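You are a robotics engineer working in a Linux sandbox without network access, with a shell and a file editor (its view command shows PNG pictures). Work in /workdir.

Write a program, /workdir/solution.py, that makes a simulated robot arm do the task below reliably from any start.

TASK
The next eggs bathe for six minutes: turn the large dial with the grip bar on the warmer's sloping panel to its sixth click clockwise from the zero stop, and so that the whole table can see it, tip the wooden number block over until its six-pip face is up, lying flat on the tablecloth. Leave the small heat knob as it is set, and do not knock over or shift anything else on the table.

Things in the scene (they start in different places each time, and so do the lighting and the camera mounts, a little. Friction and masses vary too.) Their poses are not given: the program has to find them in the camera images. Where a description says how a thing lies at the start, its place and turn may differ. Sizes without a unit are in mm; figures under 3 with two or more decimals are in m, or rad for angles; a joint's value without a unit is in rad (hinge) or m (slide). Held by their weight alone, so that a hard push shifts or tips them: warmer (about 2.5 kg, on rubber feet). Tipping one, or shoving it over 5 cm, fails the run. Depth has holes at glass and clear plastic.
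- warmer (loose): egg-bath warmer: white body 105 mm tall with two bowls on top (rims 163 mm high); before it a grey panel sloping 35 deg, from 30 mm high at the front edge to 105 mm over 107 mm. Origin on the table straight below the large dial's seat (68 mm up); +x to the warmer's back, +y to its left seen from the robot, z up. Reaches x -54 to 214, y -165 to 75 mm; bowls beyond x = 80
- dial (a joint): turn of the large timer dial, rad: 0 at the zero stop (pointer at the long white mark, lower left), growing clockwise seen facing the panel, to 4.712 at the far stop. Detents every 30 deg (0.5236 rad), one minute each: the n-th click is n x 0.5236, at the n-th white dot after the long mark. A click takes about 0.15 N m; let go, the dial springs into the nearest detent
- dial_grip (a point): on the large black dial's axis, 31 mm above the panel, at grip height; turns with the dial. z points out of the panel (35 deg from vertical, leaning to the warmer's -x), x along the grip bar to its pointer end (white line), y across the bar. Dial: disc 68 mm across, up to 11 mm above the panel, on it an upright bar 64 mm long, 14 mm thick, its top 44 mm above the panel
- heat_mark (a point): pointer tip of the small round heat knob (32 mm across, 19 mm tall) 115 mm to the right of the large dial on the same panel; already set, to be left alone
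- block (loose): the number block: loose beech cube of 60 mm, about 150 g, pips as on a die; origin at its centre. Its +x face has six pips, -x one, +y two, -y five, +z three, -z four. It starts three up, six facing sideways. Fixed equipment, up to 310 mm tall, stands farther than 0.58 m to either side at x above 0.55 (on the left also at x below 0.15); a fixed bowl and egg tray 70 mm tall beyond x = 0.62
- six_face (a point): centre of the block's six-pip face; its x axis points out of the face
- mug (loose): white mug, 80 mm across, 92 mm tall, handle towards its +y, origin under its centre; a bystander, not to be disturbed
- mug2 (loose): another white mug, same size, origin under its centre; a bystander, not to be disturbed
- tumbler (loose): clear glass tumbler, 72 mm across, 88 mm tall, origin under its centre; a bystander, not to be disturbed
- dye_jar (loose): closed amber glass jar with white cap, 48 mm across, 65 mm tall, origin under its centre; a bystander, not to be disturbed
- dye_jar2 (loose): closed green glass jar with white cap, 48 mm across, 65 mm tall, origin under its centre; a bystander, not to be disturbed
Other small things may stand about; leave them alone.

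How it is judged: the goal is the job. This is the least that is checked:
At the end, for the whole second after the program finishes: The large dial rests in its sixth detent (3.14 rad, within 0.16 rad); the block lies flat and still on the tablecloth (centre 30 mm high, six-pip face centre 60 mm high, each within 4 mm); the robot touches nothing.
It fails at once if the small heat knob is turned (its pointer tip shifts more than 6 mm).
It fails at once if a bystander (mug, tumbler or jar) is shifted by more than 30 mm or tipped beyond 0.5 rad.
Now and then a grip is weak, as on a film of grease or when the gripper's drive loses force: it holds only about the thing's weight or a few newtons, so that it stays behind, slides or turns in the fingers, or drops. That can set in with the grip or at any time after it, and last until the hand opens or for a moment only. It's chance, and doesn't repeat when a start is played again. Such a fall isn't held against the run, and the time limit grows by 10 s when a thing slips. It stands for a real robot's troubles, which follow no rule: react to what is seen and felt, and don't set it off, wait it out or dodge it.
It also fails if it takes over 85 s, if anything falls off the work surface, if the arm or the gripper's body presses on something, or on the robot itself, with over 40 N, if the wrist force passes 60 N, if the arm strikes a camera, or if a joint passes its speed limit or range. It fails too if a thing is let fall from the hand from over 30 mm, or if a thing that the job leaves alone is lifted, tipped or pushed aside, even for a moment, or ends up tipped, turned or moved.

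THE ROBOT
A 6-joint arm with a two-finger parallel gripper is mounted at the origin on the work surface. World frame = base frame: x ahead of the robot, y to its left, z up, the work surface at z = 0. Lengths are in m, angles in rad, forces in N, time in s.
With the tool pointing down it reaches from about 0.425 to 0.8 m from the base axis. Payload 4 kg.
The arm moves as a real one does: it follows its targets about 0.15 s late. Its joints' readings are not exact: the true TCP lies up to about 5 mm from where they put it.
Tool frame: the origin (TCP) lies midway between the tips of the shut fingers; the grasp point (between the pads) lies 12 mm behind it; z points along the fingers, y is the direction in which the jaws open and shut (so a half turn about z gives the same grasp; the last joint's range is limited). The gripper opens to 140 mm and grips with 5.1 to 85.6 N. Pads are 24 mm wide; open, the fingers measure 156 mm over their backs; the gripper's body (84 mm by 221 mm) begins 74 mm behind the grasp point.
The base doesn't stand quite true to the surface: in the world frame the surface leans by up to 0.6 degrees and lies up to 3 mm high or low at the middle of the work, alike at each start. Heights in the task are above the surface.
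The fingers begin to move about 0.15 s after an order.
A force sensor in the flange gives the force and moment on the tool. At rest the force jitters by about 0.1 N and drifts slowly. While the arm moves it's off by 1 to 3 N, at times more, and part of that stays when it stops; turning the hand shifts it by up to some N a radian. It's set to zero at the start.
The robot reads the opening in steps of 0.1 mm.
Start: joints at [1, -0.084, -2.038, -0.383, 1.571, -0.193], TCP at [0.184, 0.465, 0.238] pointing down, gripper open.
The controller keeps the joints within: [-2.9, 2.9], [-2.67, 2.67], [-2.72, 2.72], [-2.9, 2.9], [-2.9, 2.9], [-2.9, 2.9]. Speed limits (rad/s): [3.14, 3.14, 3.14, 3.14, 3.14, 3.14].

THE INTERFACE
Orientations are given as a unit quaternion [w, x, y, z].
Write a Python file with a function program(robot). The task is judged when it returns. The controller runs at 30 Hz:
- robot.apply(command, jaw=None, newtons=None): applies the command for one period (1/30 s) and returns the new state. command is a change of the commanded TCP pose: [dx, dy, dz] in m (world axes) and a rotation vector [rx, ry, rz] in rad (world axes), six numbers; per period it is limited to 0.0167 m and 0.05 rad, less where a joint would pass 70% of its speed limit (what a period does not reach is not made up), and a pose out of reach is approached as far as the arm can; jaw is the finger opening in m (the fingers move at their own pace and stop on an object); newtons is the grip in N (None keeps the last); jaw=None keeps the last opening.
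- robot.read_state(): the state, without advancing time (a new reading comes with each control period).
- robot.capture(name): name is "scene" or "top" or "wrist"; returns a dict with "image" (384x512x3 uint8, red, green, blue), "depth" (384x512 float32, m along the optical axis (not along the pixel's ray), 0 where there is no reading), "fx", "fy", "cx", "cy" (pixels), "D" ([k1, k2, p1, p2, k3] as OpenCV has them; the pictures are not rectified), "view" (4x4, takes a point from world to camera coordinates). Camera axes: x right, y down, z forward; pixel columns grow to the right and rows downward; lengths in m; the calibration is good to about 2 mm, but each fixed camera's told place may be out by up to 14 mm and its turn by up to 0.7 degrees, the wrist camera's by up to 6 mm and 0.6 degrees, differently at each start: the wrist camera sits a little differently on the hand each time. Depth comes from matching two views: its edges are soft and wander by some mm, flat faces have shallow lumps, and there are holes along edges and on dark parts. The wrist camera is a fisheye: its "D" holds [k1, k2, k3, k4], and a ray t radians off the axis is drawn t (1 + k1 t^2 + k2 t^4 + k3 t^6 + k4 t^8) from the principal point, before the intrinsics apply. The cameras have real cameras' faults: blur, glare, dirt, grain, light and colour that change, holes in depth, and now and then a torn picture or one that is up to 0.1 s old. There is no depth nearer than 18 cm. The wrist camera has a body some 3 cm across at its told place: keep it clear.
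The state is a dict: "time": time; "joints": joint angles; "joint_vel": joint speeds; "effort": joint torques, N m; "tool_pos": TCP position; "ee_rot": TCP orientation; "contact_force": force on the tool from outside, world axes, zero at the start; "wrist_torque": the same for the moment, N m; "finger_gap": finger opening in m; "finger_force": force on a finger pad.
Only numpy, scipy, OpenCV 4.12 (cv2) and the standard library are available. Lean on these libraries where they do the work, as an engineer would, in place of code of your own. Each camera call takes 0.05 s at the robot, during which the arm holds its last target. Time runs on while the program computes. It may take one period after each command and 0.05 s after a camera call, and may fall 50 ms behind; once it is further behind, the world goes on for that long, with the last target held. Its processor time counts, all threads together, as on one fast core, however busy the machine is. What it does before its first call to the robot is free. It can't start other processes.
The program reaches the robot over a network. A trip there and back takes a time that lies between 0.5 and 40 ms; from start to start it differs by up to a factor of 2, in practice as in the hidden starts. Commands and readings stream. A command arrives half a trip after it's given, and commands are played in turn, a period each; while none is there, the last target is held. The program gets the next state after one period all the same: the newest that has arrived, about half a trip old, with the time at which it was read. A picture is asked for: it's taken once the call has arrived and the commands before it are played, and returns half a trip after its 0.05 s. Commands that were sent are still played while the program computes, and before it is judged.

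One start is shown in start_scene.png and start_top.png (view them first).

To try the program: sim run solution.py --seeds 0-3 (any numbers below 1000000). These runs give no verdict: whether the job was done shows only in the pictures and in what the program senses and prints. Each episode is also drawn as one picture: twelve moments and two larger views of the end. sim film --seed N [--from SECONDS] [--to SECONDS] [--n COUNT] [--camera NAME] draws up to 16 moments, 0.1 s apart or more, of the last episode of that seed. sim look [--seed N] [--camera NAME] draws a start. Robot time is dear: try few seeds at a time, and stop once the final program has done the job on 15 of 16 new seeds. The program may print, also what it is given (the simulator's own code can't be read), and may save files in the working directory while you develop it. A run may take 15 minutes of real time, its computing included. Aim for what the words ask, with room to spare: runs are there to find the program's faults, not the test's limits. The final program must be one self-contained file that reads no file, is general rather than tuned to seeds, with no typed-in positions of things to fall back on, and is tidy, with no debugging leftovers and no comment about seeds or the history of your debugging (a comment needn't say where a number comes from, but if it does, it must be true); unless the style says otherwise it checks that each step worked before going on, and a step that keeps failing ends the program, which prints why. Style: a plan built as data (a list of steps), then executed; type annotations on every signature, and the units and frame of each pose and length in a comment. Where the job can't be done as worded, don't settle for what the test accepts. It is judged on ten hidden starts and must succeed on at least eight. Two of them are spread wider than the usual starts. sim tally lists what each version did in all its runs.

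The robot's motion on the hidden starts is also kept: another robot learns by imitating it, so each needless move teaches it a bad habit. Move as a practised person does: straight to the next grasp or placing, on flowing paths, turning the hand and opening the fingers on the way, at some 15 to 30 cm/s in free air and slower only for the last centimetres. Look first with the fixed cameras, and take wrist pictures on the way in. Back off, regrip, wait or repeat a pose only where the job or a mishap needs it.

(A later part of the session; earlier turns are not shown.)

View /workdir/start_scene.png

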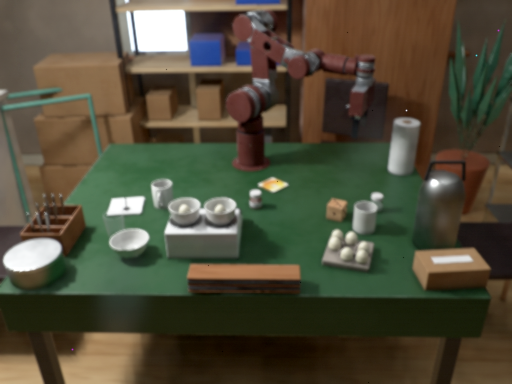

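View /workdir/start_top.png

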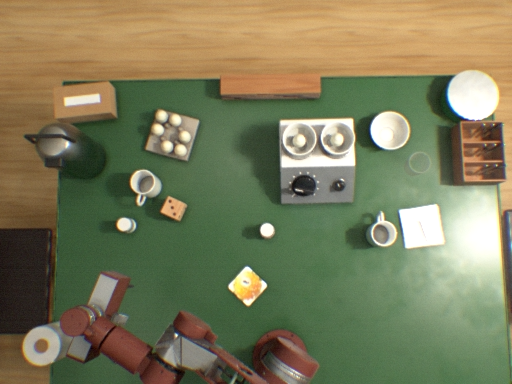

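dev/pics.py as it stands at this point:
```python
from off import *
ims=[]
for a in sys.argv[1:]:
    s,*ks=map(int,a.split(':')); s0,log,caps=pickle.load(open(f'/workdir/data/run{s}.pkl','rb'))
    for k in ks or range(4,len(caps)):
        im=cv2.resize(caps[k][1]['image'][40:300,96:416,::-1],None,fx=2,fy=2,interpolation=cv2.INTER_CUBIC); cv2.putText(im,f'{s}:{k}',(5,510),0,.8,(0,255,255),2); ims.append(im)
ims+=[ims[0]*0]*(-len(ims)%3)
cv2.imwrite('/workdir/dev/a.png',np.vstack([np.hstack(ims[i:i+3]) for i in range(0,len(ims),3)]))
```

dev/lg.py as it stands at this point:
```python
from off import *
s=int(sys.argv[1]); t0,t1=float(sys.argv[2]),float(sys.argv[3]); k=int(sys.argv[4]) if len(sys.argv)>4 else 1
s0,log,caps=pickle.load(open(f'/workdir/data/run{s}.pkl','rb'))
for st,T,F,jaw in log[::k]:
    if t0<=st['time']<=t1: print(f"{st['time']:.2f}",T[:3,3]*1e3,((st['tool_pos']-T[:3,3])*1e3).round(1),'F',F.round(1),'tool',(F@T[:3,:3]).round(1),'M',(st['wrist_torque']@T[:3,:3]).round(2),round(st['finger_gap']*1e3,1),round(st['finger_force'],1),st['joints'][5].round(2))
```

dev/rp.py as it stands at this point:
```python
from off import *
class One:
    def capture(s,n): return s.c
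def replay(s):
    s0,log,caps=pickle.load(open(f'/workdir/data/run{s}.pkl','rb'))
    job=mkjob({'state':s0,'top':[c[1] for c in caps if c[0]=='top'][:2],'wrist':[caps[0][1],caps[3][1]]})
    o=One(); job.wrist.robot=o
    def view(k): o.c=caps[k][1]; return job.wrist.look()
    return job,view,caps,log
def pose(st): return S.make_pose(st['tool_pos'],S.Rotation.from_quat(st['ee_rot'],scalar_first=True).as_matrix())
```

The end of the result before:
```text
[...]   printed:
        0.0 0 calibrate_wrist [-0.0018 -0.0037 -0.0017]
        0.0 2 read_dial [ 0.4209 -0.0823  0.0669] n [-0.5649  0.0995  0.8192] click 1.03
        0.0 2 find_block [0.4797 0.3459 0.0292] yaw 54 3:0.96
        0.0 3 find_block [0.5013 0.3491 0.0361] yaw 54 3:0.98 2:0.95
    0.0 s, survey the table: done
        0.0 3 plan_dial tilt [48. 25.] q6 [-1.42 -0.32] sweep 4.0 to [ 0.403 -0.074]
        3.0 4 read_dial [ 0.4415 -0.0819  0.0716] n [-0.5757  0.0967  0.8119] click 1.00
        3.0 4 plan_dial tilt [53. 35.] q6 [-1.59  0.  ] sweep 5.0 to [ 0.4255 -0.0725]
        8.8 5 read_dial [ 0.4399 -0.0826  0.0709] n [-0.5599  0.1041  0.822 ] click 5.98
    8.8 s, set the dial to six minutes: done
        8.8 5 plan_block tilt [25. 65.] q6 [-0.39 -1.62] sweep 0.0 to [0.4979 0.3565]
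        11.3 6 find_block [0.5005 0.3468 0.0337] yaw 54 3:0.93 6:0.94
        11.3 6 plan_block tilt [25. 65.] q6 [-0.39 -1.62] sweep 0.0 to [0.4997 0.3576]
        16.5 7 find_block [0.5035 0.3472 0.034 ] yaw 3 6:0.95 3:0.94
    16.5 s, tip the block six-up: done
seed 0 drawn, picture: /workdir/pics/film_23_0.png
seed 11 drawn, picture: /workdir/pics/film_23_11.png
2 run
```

```bash
cd /workdir; python3 dev/pics.py 0:6:8:9:10 11:4:5:6:7; python3 dev/lg.py 0 4.2 9.3 4; python3 dev/lg.py 11 4.2 8.5 4; python3 dev/lg.py 11 15 16 1
python3 - <<'E'
import sys; sys.path.insert(0,'dev')
from rp import *
job,view,caps,log=replay(0)
v=view(6); around=np.array([.495,-.41,.03]); tb=S.find_table(v,around,.25); h=S.height_above(tb,v.points)
cv2.imwrite('dev/b.png',cv2.resize(np.hstack([v.image[...,::-1],hm(h,v.valid,-.01,.08)]),None,fx=2,fy=2,interpolation=0))
for t in S.square_tops(v,tb,around,.05): print(t,S.match_face(v,t))
E
```

View /workdir/dev/a.png

View /workdir/dev/b.png

View /workdir/pics/film_23_11.png

```text
4.22 [461.586 -18.599 114.127] [2.1 0.8 5.4] F [-0.1 -0.5  0.3] tool [-0.5 -0.1 -0.2] M [ 0.56  0.32 -0.01] 46.1 0.0 -1.96
4.36 [464.552 -19.977 107.506] [0.7 1.1 5.8] F [-1.2  0.1 -0.1] tool [ 0.2 -1.1 -0.5] M [ 0.65  0.33 -0.01] 46.1 0.0 -1.97
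4.49 [469.051 -21.673 100.006] [-0.   1.2  6.6] F [0.4 0.2 0. ] tool [0.2 0.4 0.2] M [ 0.69  0.32 -0.03] 46.1 0.0 -1.97
4.62 [472.846 -23.078  92.901] [0.5 0.7 5.5] F [ 0.3 -0.2 -0.3] tool [-0.1  0.1  0.4] M [ 0.77  0.33 -0.01] 46.1 0.0 -1.97
4.76 [473.632 -23.421  90.551] [1.1 0.1 0.4] F [-0.1 -0.1 -0.5] tool [ 0.  -0.4  0.4] M [ 0.86  0.38 -0.02] 46.1 0.0 -1.97
4.89 [473.645 -23.427  90.5  ] [ 1.2  0.  -0.9] F [-0.  -0.3 -0.3] tool [-0.3 -0.2  0.3] M [ 0.86  0.35 -0.01] 46.1 0.0 -1.97
5.03 [473.645 -23.427  90.5  ] [1.3 0.1 0.6] F [ 0.2 -0.2  0.1] tool [-0.3  0.2  0. ] M [ 0.83  0.35 -0.03] 35.4 0.0 -1.97
5.16 [473.645 -23.427  90.5  ] [ 0.4 -0.1 -0.2] F [-9.7 -1.9 -4.7] tool [  0.1 -10.8  -1.7] M [ 2.05  0.69 -0.05] 13.9 25.0 -1.97
5.29 [473.499 -23.519  90.226] [0.4 0.  0. ] F [ 1.7 -1.5 -4.4] tool [-0.3 -1.4  4.7] M [ 0.95  0.29 -0.06] 13.9 25.0 -1.97
5.42 [473.664 -23.629  89.844] [0.2 0.1 0.3] F [ 3.9 -0.9 -3.6] tool [-0.   1.1  5.3] M [ 0.54  0.18 -0.17] 13.9 25.0 -1.94
5.56 [473.519 -23.675  89.573] [0.2 0.1 0.4] F [-0.2 -0.2  1. ] tool [-0.3  0.4 -0.9] M [ 0.95  0.12 -0.26] 13.9 25.0 -1.84
5.69 [473.244 -23.639  89.405] [0.2 0.  0.4] F [-0.9  0.4  1.1] tool [ 0.1 -0.2 -1.5] M [ 1.16 -0.07 -0.03] 13.9 25.0 -1.69
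5.83 [472.973 -23.552  89.225] [0.1 0.  0.3] F [-0.6 -0.9  0.7] tool [-1.1  0.3 -0.8] M [ 1.01 -0.18 -0.05] 13.9 25.0 -1.53
5.96 [472.713 -23.416  89.047] [0.1 0.  0.3] F [ 1.5 -1.3  0.1] tool [-0.4  1.8  0.9] M [ 0.65 -0.41 -0.2 ] 13.9 25.0 -1.38
6.09 [472.496 -23.251  88.885] [0.  0.1 0.3] F [ 1.8 -1.6 -1.2] tool [-0.4  1.6  2.1] M [ 0.44 -0.38 -0.21] 13.9 24.9 -1.22
6.22 [472.368 -23.106  88.706] [-0.1  0.1  0.2] F [ 2.1 -3.  -1.1] tool [-0.9  2.9  2.4] M [ 0.36 -0.42 -0.02] 13.9 25.0 -1.07
6.36 [472.335 -23.072  88.636] [-0.3  0.4  0.1] F [ 1.7 -2.5 -0.4] tool [-0.2  2.7  1.3] M [ 0.25 -0.44 -0.15] 13.9 25.0 -0.92
6.49 [472.267 -22.932  88.542] [-0.4  0.5  0.1] F [ 2.  -2.3 -1.6] tool [0.2 2.4 2.5] M [ 0.2  -0.42 -0.34] 13.9 25.0 -0.78
6.62 [472.226 -22.806  88.455] [-0.5  0.8  0.1] F [ 1.6 -2.2 -1.4] tool [0.3 2.2 2.1] M [ 0.23 -0.4   0.03] 13.9 25.0 -0.63
6.76 [472.229 -22.544  88.417] [-0.6  0.9  0.1] F [ 2.4 -1.7 -0.4] tool [1.8 1.9 1.5] M [ 0.16 -0.4  -0.11] 13.9 25.0 -0.49
6.89 [472.25  -22.27   88.405] [-0.7  1.   0.1] F [ 2.3 -1.7 -0.4] tool [2.  1.6 1.3] M [ 0.07 -0.34 -0.14] 13.9 25.0 -0.35
7.03 [472.316 -21.966  88.436] [-0.7  1.1  0.1] F [ 1.9 -1.6 -0.6] tool [1.8 1.3 1.3] M [ 0.09 -0.45  0.02] 13.9 25.0 -0.21
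7.16 [472.402 -21.684  88.482] [-0.7  1.2  0.1] F [ 0.9 -1.6 -0.2] tool [1.3 1.2 0.5] M [-0.04 -0.41 -0.03] 13.9 25.0 -0.07
7.29 [472.55  -21.392  88.548] [-0.8  1.3  0.1] F [ 1.3 -1.1 -2.1] tool [0.8 1.  2.4] M [-0.17 -0.43 -0.15] 13.9 25.0 0.07
7.42 [472.745 -21.134  88.581] [-0.8  1.5  0.1] F [ 0.7 -1.9 -1.2] tool [1.4 1.5 1.2] M [-0.28 -0.59  0.12] 13.9 25.0 0.21
7.56 [472.856 -20.969  88.708] [-0.7  1.6  0.1] F [-0.8 -0.8 -0.4] tool [-0.1  1.2 -0.1] M [-0.28 -0.71  0.05] 13.9 25.0 0.34
7.69 [472.861 -20.955  88.729] [-0.6  1.7  0.2] F [-1.6 -1.   0.2] tool [-0.3  1.5 -1.1] M [-0.27 -0.7   0.04] 13.9 25.0 0.4
7.83 [472.855 -20.96   88.73 ] [-0.6  1.7  0.2] F [-2.4  0.1  0.8] tool [-1.4  1.  -1.8] M [-0.2  -0.97  0.08] 13.9 25.0 0.42
7.96 [472.855 -20.96   88.73 ] [-0.6  1.2  0.2] F [-2.9  0.4  1.6] tool [-1.8  0.9 -2.7] M [-0.48 -0.28  0.06] 14.7 0.6 0.43
8.09 [472.848 -20.965  88.756] [-0.3 -0.2  0.3] F [ 0.5 -3.8  0. ] tool [ 3.   2.4 -0.2] M [-0.63 -0.01  0.06] 38.1 0.0 0.43
8.22 [472.22  -21.358  90.768] [ 0.1  0.1 -2.2] F [-0.  -3.8  0.2] tool [ 2.8  2.6 -0.6] M [-0.66  0.01  0.08] 65.1 0.0 0.43
8.36 [469.249 -22.341  97.801] [ 1.5  0.1 -6.8] F [ 0.  -5.3 -0. ] tool [ 3.8  3.6 -0.5] M [-0.68  0.03  0.07] 69.7 0.0 0.43
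8.49 [465.472 -23.203 106.337] [ 2.5  0.  -7.6] F [-0.1 -4.3 -0.1] tool [ 3.   3.1 -0.4] M [-0.62  0.07  0.1 ] 70.0 0.0 0.43
8.62 [462.625 -24.082 114.858] [ 1.9  0.2 -7.3] F [ 0.5 -4.6 -0.6] tool [3.6 3.  0.2] M [-0.59  0.12  0.1 ] 70.0 0.0 0.43
8.76 [460.542 -25.024 123.822] [ 0.6  0.7 -8.2] F [ 0.8 -4.4  0.2] tool [ 3.7  2.4 -0.5] M [-0.55  0.17  0.11] 70.0 0.0 0.43
8.89 [459.282 -26.091 133.648] [-0.4  1.  -9.4] F [-0.4 -4.4 -1.2] tool [2.8 3.6 0.5] M [-0.52  0.17  0.09] 70.0 0.0 0.43
9.03 [459.007 -27.312 144.693] [ -1.5   1.3 -10.9] F [-0.4 -5.   0.4] tool [ 3.4  3.6 -1. ] M [-0.49  0.24  0.1 ] 70.0 0.0 0.43
9.16 [458.885 -28.106 154.317] [-1.5  1.  -9.5] F [ 0.3 -4.5  0.2] tool [ 3.4  2.8 -0.7] M [-0.42  0.3   0.09] 70.0 0.0 0.44
9.29 [458.778 -28.257 156.941] [-1.2  0.5 -3.6] F [ 0.4 -4.6  0.6] tool [ 3.5  2.7 -1.1] M [-0.36  0.37  0.09] 70.0 0.0 0.44
4.28 [422.578 -77.106  99.864] [-0.6  7.1  5.1] F [-0.6  1.  -0.8] tool [ 1.  -0.8 -0.4] M [0.58 0.83 0.  ] 46.1 0.0 -1.52
4.42 [425.696 -84.49   93.548] [-0.7  6.   4.2] F [0.4 0.  0. ] tool [0.1 0.3 0.1] M [0.63 0.83 0.  ] 46.1 0.0 -1.56
4.55 [426.694 -87.191  91.274] [0.  2.6 0.8] F [-0.   0.1 -0.7] tool [ 0.5 -0.4  0.3] M [ 0.66  0.83 -0.02] 46.1 0.0 -1.58
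4.68 [426.731 -87.297  91.186] [ 0.3  0.7 -0.4] F [-0.1 -0.1 -0.3] tool [ 0.1 -0.2  0.2] M [ 0.66  0.84 -0.01] 46.1 0.0 -1.59
4.82 [426.731 -87.297  91.186] [0.4 0.4 0.3] F [ 0.2  0.1 -0.2] tool [0.3 0.1 0.1] M [ 0.64  0.82 -0.01] 35.4 0.0 -1.59
4.95 [426.731 -87.297  91.186] [ 0.2  0.4 -0.1] F [-1.5 -0.5 -4.7] tool [ 2.2 -3.7  2.6] M [2.39 0.73 0.18] 15.0 24.6 -1.59
5.08 [426.527 -87.255  90.784] [0.2 0.4 0.2] F [-3.7  0.8 -2.3] tool [ 0.8 -4.3 -0.5] M [0.79 0.89 0.21] 15.0 24.6 -1.58
5.22 [427.263 -87.066  90.418] [-0.7  0.1  0.3] F [-6.7  5.4  4.9] tool [-1.8 -3.8 -9. ] M [1.41 0.13 0.11] 15.0 24.7 -1.54
5.35 [425.125 -86.337  89.927] [ 1.3 -0.5  0.4] F [-13.1   6.6   6.6] tool [ -5.1  -9.1 -12.2] M [ 1.79 -0.35  0.09] 15.1 24.8 -1.42
5.48 [423.001 -85.779  89.265] [ 2.5 -0.8  0.6] F [-0.7 -1.3 -0.5] tool [-1.  -0.4  1.1] M [-0.06  0.54  0.18] 15.1 24.3 -1.29
5.62 [422.489 -85.686  88.455] [ 2.1 -0.5  0.9] F [ 7.6 -4.9 -4.9] tool [3.5 5.6 7.9] M [-0.75  1.22  0.25] 15.1 24.5 -1.17
5.75 [422.484 -85.559  87.577] [ 1.4 -0.3  1.3] F [ 6.  -2.8 -3. ] tool [3.4 4.5 4.5] M [-0.66  1.19  0.13] 15.1 24.6 -1.06
5.88 [422.281 -85.074  86.941] [ 1.  -0.3  1.4] F [5.5 0.3 1.7] tool [ 3.7  4.1 -1.5] M [-0.52  0.99  0.09] 15.3 24.7 -0.95
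6.02 [421.701 -84.034  86.621] [ 0.9 -0.7  1.2] F [1.9 3.  5.2] tool [ 1.7  0.7 -6. ] M [-0.3   0.64  0.16] 15.1 24.8 -0.84
6.15 [421.08  -82.753  86.502] [ 0.8 -1.   0.8] F [6.2 0.7 2.2] tool [ 5.3  2.9 -2.7] M [-0.67  1.51  0.23] 15.1 24.7 -0.74
6.28 [421.406 -81.538  86.196] [-0.3 -1.1  0.7] F [ 8.5 -0.8 -1.4] tool [8.  3.3 0.8] M [-0.72  1.59  0.08] 15.3 24.8 -0.65
6.42 [421.893 -80.245  85.95 ] [-1.1 -1.3  0.6] F [3.4 1.  5. ] tool [ 2.8  0.4 -5.4] M [-0.33  0.44  0.19] 15.3 25.0 -0.57
6.55 [421.918 -78.862  86.256] [-1.3 -1.4 -0. ] F [0.2 1.6 9. ] tool [-0.5 -1.2 -9. ] M [-0.15 -0.06  0.33] 15.3 25.0 -0.49
6.68 [422.134 -77.562  86.746] [-1.6 -1.3 -0.5] F [ 5.8 -0.6  2.5] tool [ 5.6  0.2 -2.9] M [-0.72  1.5   0.11] 15.4 25.1 -0.42
6.82 [423.268 -76.407  86.834] [-2.6 -1.2 -0.6] F [ 7.9 -2.  -0.8] tool [8.2 0.7 0.1] M [-0.67  1.23  0.12] 15.4 25.3 -0.36
6.95 [424.137 -75.346  87.21 ] [-3.  -1.1 -1. ] F [-1.7 -0.9 12.1] tool [ -2.3  -1.5 -12. ] M [-0.32 -1.47  0.47] 15.3 25.3 -0.29
7.08 [424.352 -74.291  88.419] [-2.7 -1.  -1.8] F [-3.1 -0.4  9.1] tool [-3.5 -1.3 -8.8] M [-0.69  0.06  0.27] 15.4 25.4 -0.23
7.22 [425.361 -73.555  88.976] [-3.4 -0.6 -1.9] F [ 6.  -3.5 -4.6] tool [7.4 1.5 3.4] M [-0.96  1.84  0.02] 15.5 25.3 -0.17
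7.35 [426.96  -73.215  89.261] [-4.2 -0.1 -1.9] F [ 2.1 -4.2 -1. ] tool [ 4.3  2.  -0.7] M [-0.92  0.42  0.35] 15.3 25.3 -0.11
7.48 [427.721 -73.025  90.156] [-4.   0.4 -2.4] F [-7.9 -0.7 10.7] tool [ -7.4  -0.1 -11.1] M [-0.95 -1.64  0.47] 15.4 25.7 -0.05
7.62 [427.377 -72.939  91.056] [-3.4  0.7 -2.7] F [ 2.8 -1.9 -2. ] tool [3.7 0.2 1.4] M [-0.95  1.83  0.26] 15.4 25.2 -0.01
7.75 [427.899 -73.241  90.724] [-3.9  1.  -2.2] F [ 5.2 -1.7 -7. ] tool [6.3 1.3 6.2] M [-1.36  1.01  0.3 ] 15.4 25.3 0.0
7.88 [427.899 -73.241  90.724] [-3.3  1.2 -2.1] F [-8.  -1.2  4.4] tool [-5.8  3.5 -6.2] M [-1.39 -0.15 -0.  ] 16.2 2.3 0.0
8.02 [427.879 -73.28   90.783] [-0.7  0.7 -0.2] F [-0.4 -1.6  0.2] tool [ 0.8  1.  -1. ] M [-0.75  0.34 -0.01] 39.6 0.0 0.0
8.15 [426.404 -76.326  95.291] [ 0.3  3.2 -4.3] F [-0.1 -1.8 -0.1] tool [ 1.1  1.1 -0.8] M [-0.76  0.33 -0.02] 65.7 0.0 0.0
8.28 [420.772 -87.098 111.689] [  2.7   9.3 -13.5] F [-0.4 -1.1 -1.5] tool [0.7 1.7 0.6] M [-0.75  0.31 -0.02] 69.7 0.0 -0.01
8.42 [ 413.45  -100.014  132.038] [  4.9  10.6 -16.3] F [-0.7 -1.9 -0.1] tool [ 0.8  1.5 -1.1] M [-0.75  0.31 -0.02] 70.0 0.0 -0.05
15.03 [499.765 357.622  30.41 ] [ 2.2 -0.7  3.8] F [ 0.3 -0.3 -1.8] tool [-1.8  0.3  0.5] M [-0.   -1.51  0.  ] 59.9 19.9 -1.61
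15.06 [499.768 357.622  29.714] [ 1.8 -0.4  3.5] F [ 0.3  0.  -1.8] tool [-1.6  0.3  0.7] M [ 0.03 -1.52 -0.01] 59.9 19.9 -1.61
15.09 [499.77  357.622  29.043] [ 1.3 -0.2  3. ] F [-0.1  0.1 -1.7] tool [-1.4 -0.1  0.8] M [ 0.04 -1.51 -0.01] 59.9 19.9 -1.61
15.12 [499.772 357.622  28.376] [ 0.9 -0.1  2.7] F [ 0.   0.4 -1.8] tool [-1.5  0.   1.1] M [ 0.05 -1.51 -0.01] 59.9 19.9 -1.61
15.16 [499.772 357.622  27.709] [0.6 0.  2.4] F [ 0.1 -0.1 -1.5] tool [-1.4  0.1  0.6] M [ 0.03 -1.51  0.01] 59.9 19.9 -1.61
15.19 [499.77  357.622  27.042] [0.5 0.2 2.7] F [-0.1  0.1 -1.5] tool [-1.3 -0.1  0.7] M [ 0.09 -1.05 -0.06] 59.9 19.9 -1.61
15.22 [499.766 357.622  26.381] [0.7 0.5 3.3] F [-0.7 -0.4  0.3] tool [ 0.2 -0.8 -0.5] M [ 0.11 -0.9  -0.07] 59.9 19.9 -1.61
15.26 [499.762 357.621  25.746] [0.9 0.7 3.9] F [-0.7 -0.4  1.2] tool [ 0.9 -0.7 -0.8] M [ 0.14 -0.64 -0.09] 59.9 19.9 -1.61
15.29 [499.757 357.621  25.163] [1.  0.9 4.5] F [-0.8 -0.8  3.3] tool [ 2.7 -0.9 -2. ] M [ 0.24 -0.28 -0.12] 59.9 19.9 -1.61
15.32 [499.751 357.621  24.661] [1.2 1.1 5. ] F [-1.1 -1.   5.1] tool [ 4.2 -1.2 -3. ] M [ 0.27  0.05 -0.16] 59.9 19.9 -1.61
15.36 [500.244 358.105  27.174] [0.9 0.7 2.4] F [-1.4 -1.1  6.7] tool [ 5.7 -1.5 -3.7] M [ 0.26  0.25 -0.18] 59.9 19.9 -1.61
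15.39 [500.725 358.588  29.688] [ 0.4  0.3 -0.1] F [-1.4 -1.   8. ] tool [ 7.  -1.5 -4.1] M [ 0.27  0.08 -0.14] 59.9 19.9 -1.61
15.43 [500.725 358.588  29.688] [ 0.4  0.3 -0.1] F [-1.5 -0.5  7. ] tool [ 6.2 -1.5 -3.3] M [ 0.29 -0.19 -0.1 ] 59.9 19.9 -1.61
15.46 [500.725 358.588  29.688] [ 0.4  0.3 -0.1] F [-1.4 -0.9  6. ] tool [ 5.1 -1.4 -3.2] M [ 0.16 -0.3  -0.08] 59.9 19.9 -1.61
15.49 [500.725 358.588  29.688] [ 0.5  0.3 -0.1] F [-1.2  0.4  4.4] tool [ 4.2 -1.1 -1.4] M [ 0.19 -0.53 -0.09] 59.9 19.9 -1.61
15.53 [500.725 358.588  29.688] [ 0.5  0.1 -0.4] F [-0.9  0.7  3.3] tool [ 3.3 -0.9 -0.7] M [ 0.01 -1.15 -0.01] 60.8 0.0 -1.61
15.56 [500.725 358.588  29.688] [ 0.5 -0.2 -0.9] F [0.2 0.6 0.4] tool [0.6 0.2 0.4] M [ 0.02 -1.22  0.  ] 64.8 0.0 -1.61
15.59 [500.725 358.588  29.688] [ 0.4 -0.5 -1. ] F [ 0.3 -0.3 -0.4] tool [-0.5  0.3 -0.2] M [ 0.03 -1.31  0.  ] 70.6 0.0 -1.61
15.62 [500.725 358.588  29.688] [ 0.3 -0.3 -0.8] F [ 0.3 -0.7 -1.1] tool [-1.3  0.2 -0.2] M [ 0.02 -1.2  -0.01] 77.1 0.0 -1.61
15.66 [500.735 358.522  29.717] [ 0.2 -0.1 -0.8] F [ 0.6  0.1 -0. ] tool [0.  0.7 0.1] M [ 0.03 -1.21 -0.02] 84.1 0.0 -1.61
15.69 [500.78  358.207  29.859] [ 0.   0.3 -0.8] F [ 0.6  0.3 -0.2] tool [-0.   0.6  0.3] M [ 0.04 -1.2  -0.  ] 89.6 0.0 -1.61
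15.72 [500.901 357.394  30.222] [-0.1  0.9 -1.1] F [ 0.3  0.3 -0.6] tool [-0.5  0.4  0.5] M [ 0.02 -1.2  -0.01] 92.3 0.0 -1.61
15.76 [501.139 355.835  30.918] [-0.5  2.3 -1.7] F [ 0.8 -0.1 -0.1] tool [-0.2  0.8 -0.1] M [ 0.01 -1.22  0.01] 93.7 0.0 -1.61
15.79 [501.509 353.345  32.026] [-1.2  4.4 -2.6] F [ 0.5 -0.3 -0.3] tool [-0.4  0.4 -0.2] M [ 0.03 -1.19 -0.01] 94.4 0.0 -1.62
15.82 [501.988 349.86   33.574] [-1.9  6.9 -3.9] F [ 0.3  0.4 -0.1] tool [0.1 0.4 0.4] M [ 0.05 -1.2  -0.01] 94.6 0.0 -1.63
15.86 [502.516 345.444  35.53 ] [-2.5  9.5 -5.3] F [-0.2  1.2 -0.7] tool [-0.1 -0.1  1.4] M [ 0.05 -1.23 -0.01] 94.8 0.0 -1.63
15.89 [503.025 340.284  37.812] [-2.8 12.  -6.5] F [-0.3  0.9 -0.6] tool [-0.2 -0.2  1. ] M [ 0.03 -1.22 -0.01] 94.9 0.0 -1.65
15.93 [503.469 334.629  40.309] [-2.8 14.2 -7.5] F [-0.5  0.6 -0.5] tool [-0.2 -0.4  0.8] M [ 0.02 -1.25 -0.01] 94.9 0.0 -1.66
15.96 [503.846 328.73   42.912] [-2.5 15.9 -8.3] F [ 0.2  0.8 -1.3] tool [-0.8  0.2  1.2] M [ 0.02 -1.23  0.  ] 94.9 0.0 -1.68
15.99 [504.183 322.766  45.542] [-2.2 17.1 -8.7] F [ 0.9  1.1 -1.1] tool [-0.6  0.9  1.5] M [ 0.03 -1.22 -0.02] 95.1 0.0 -1.7
```

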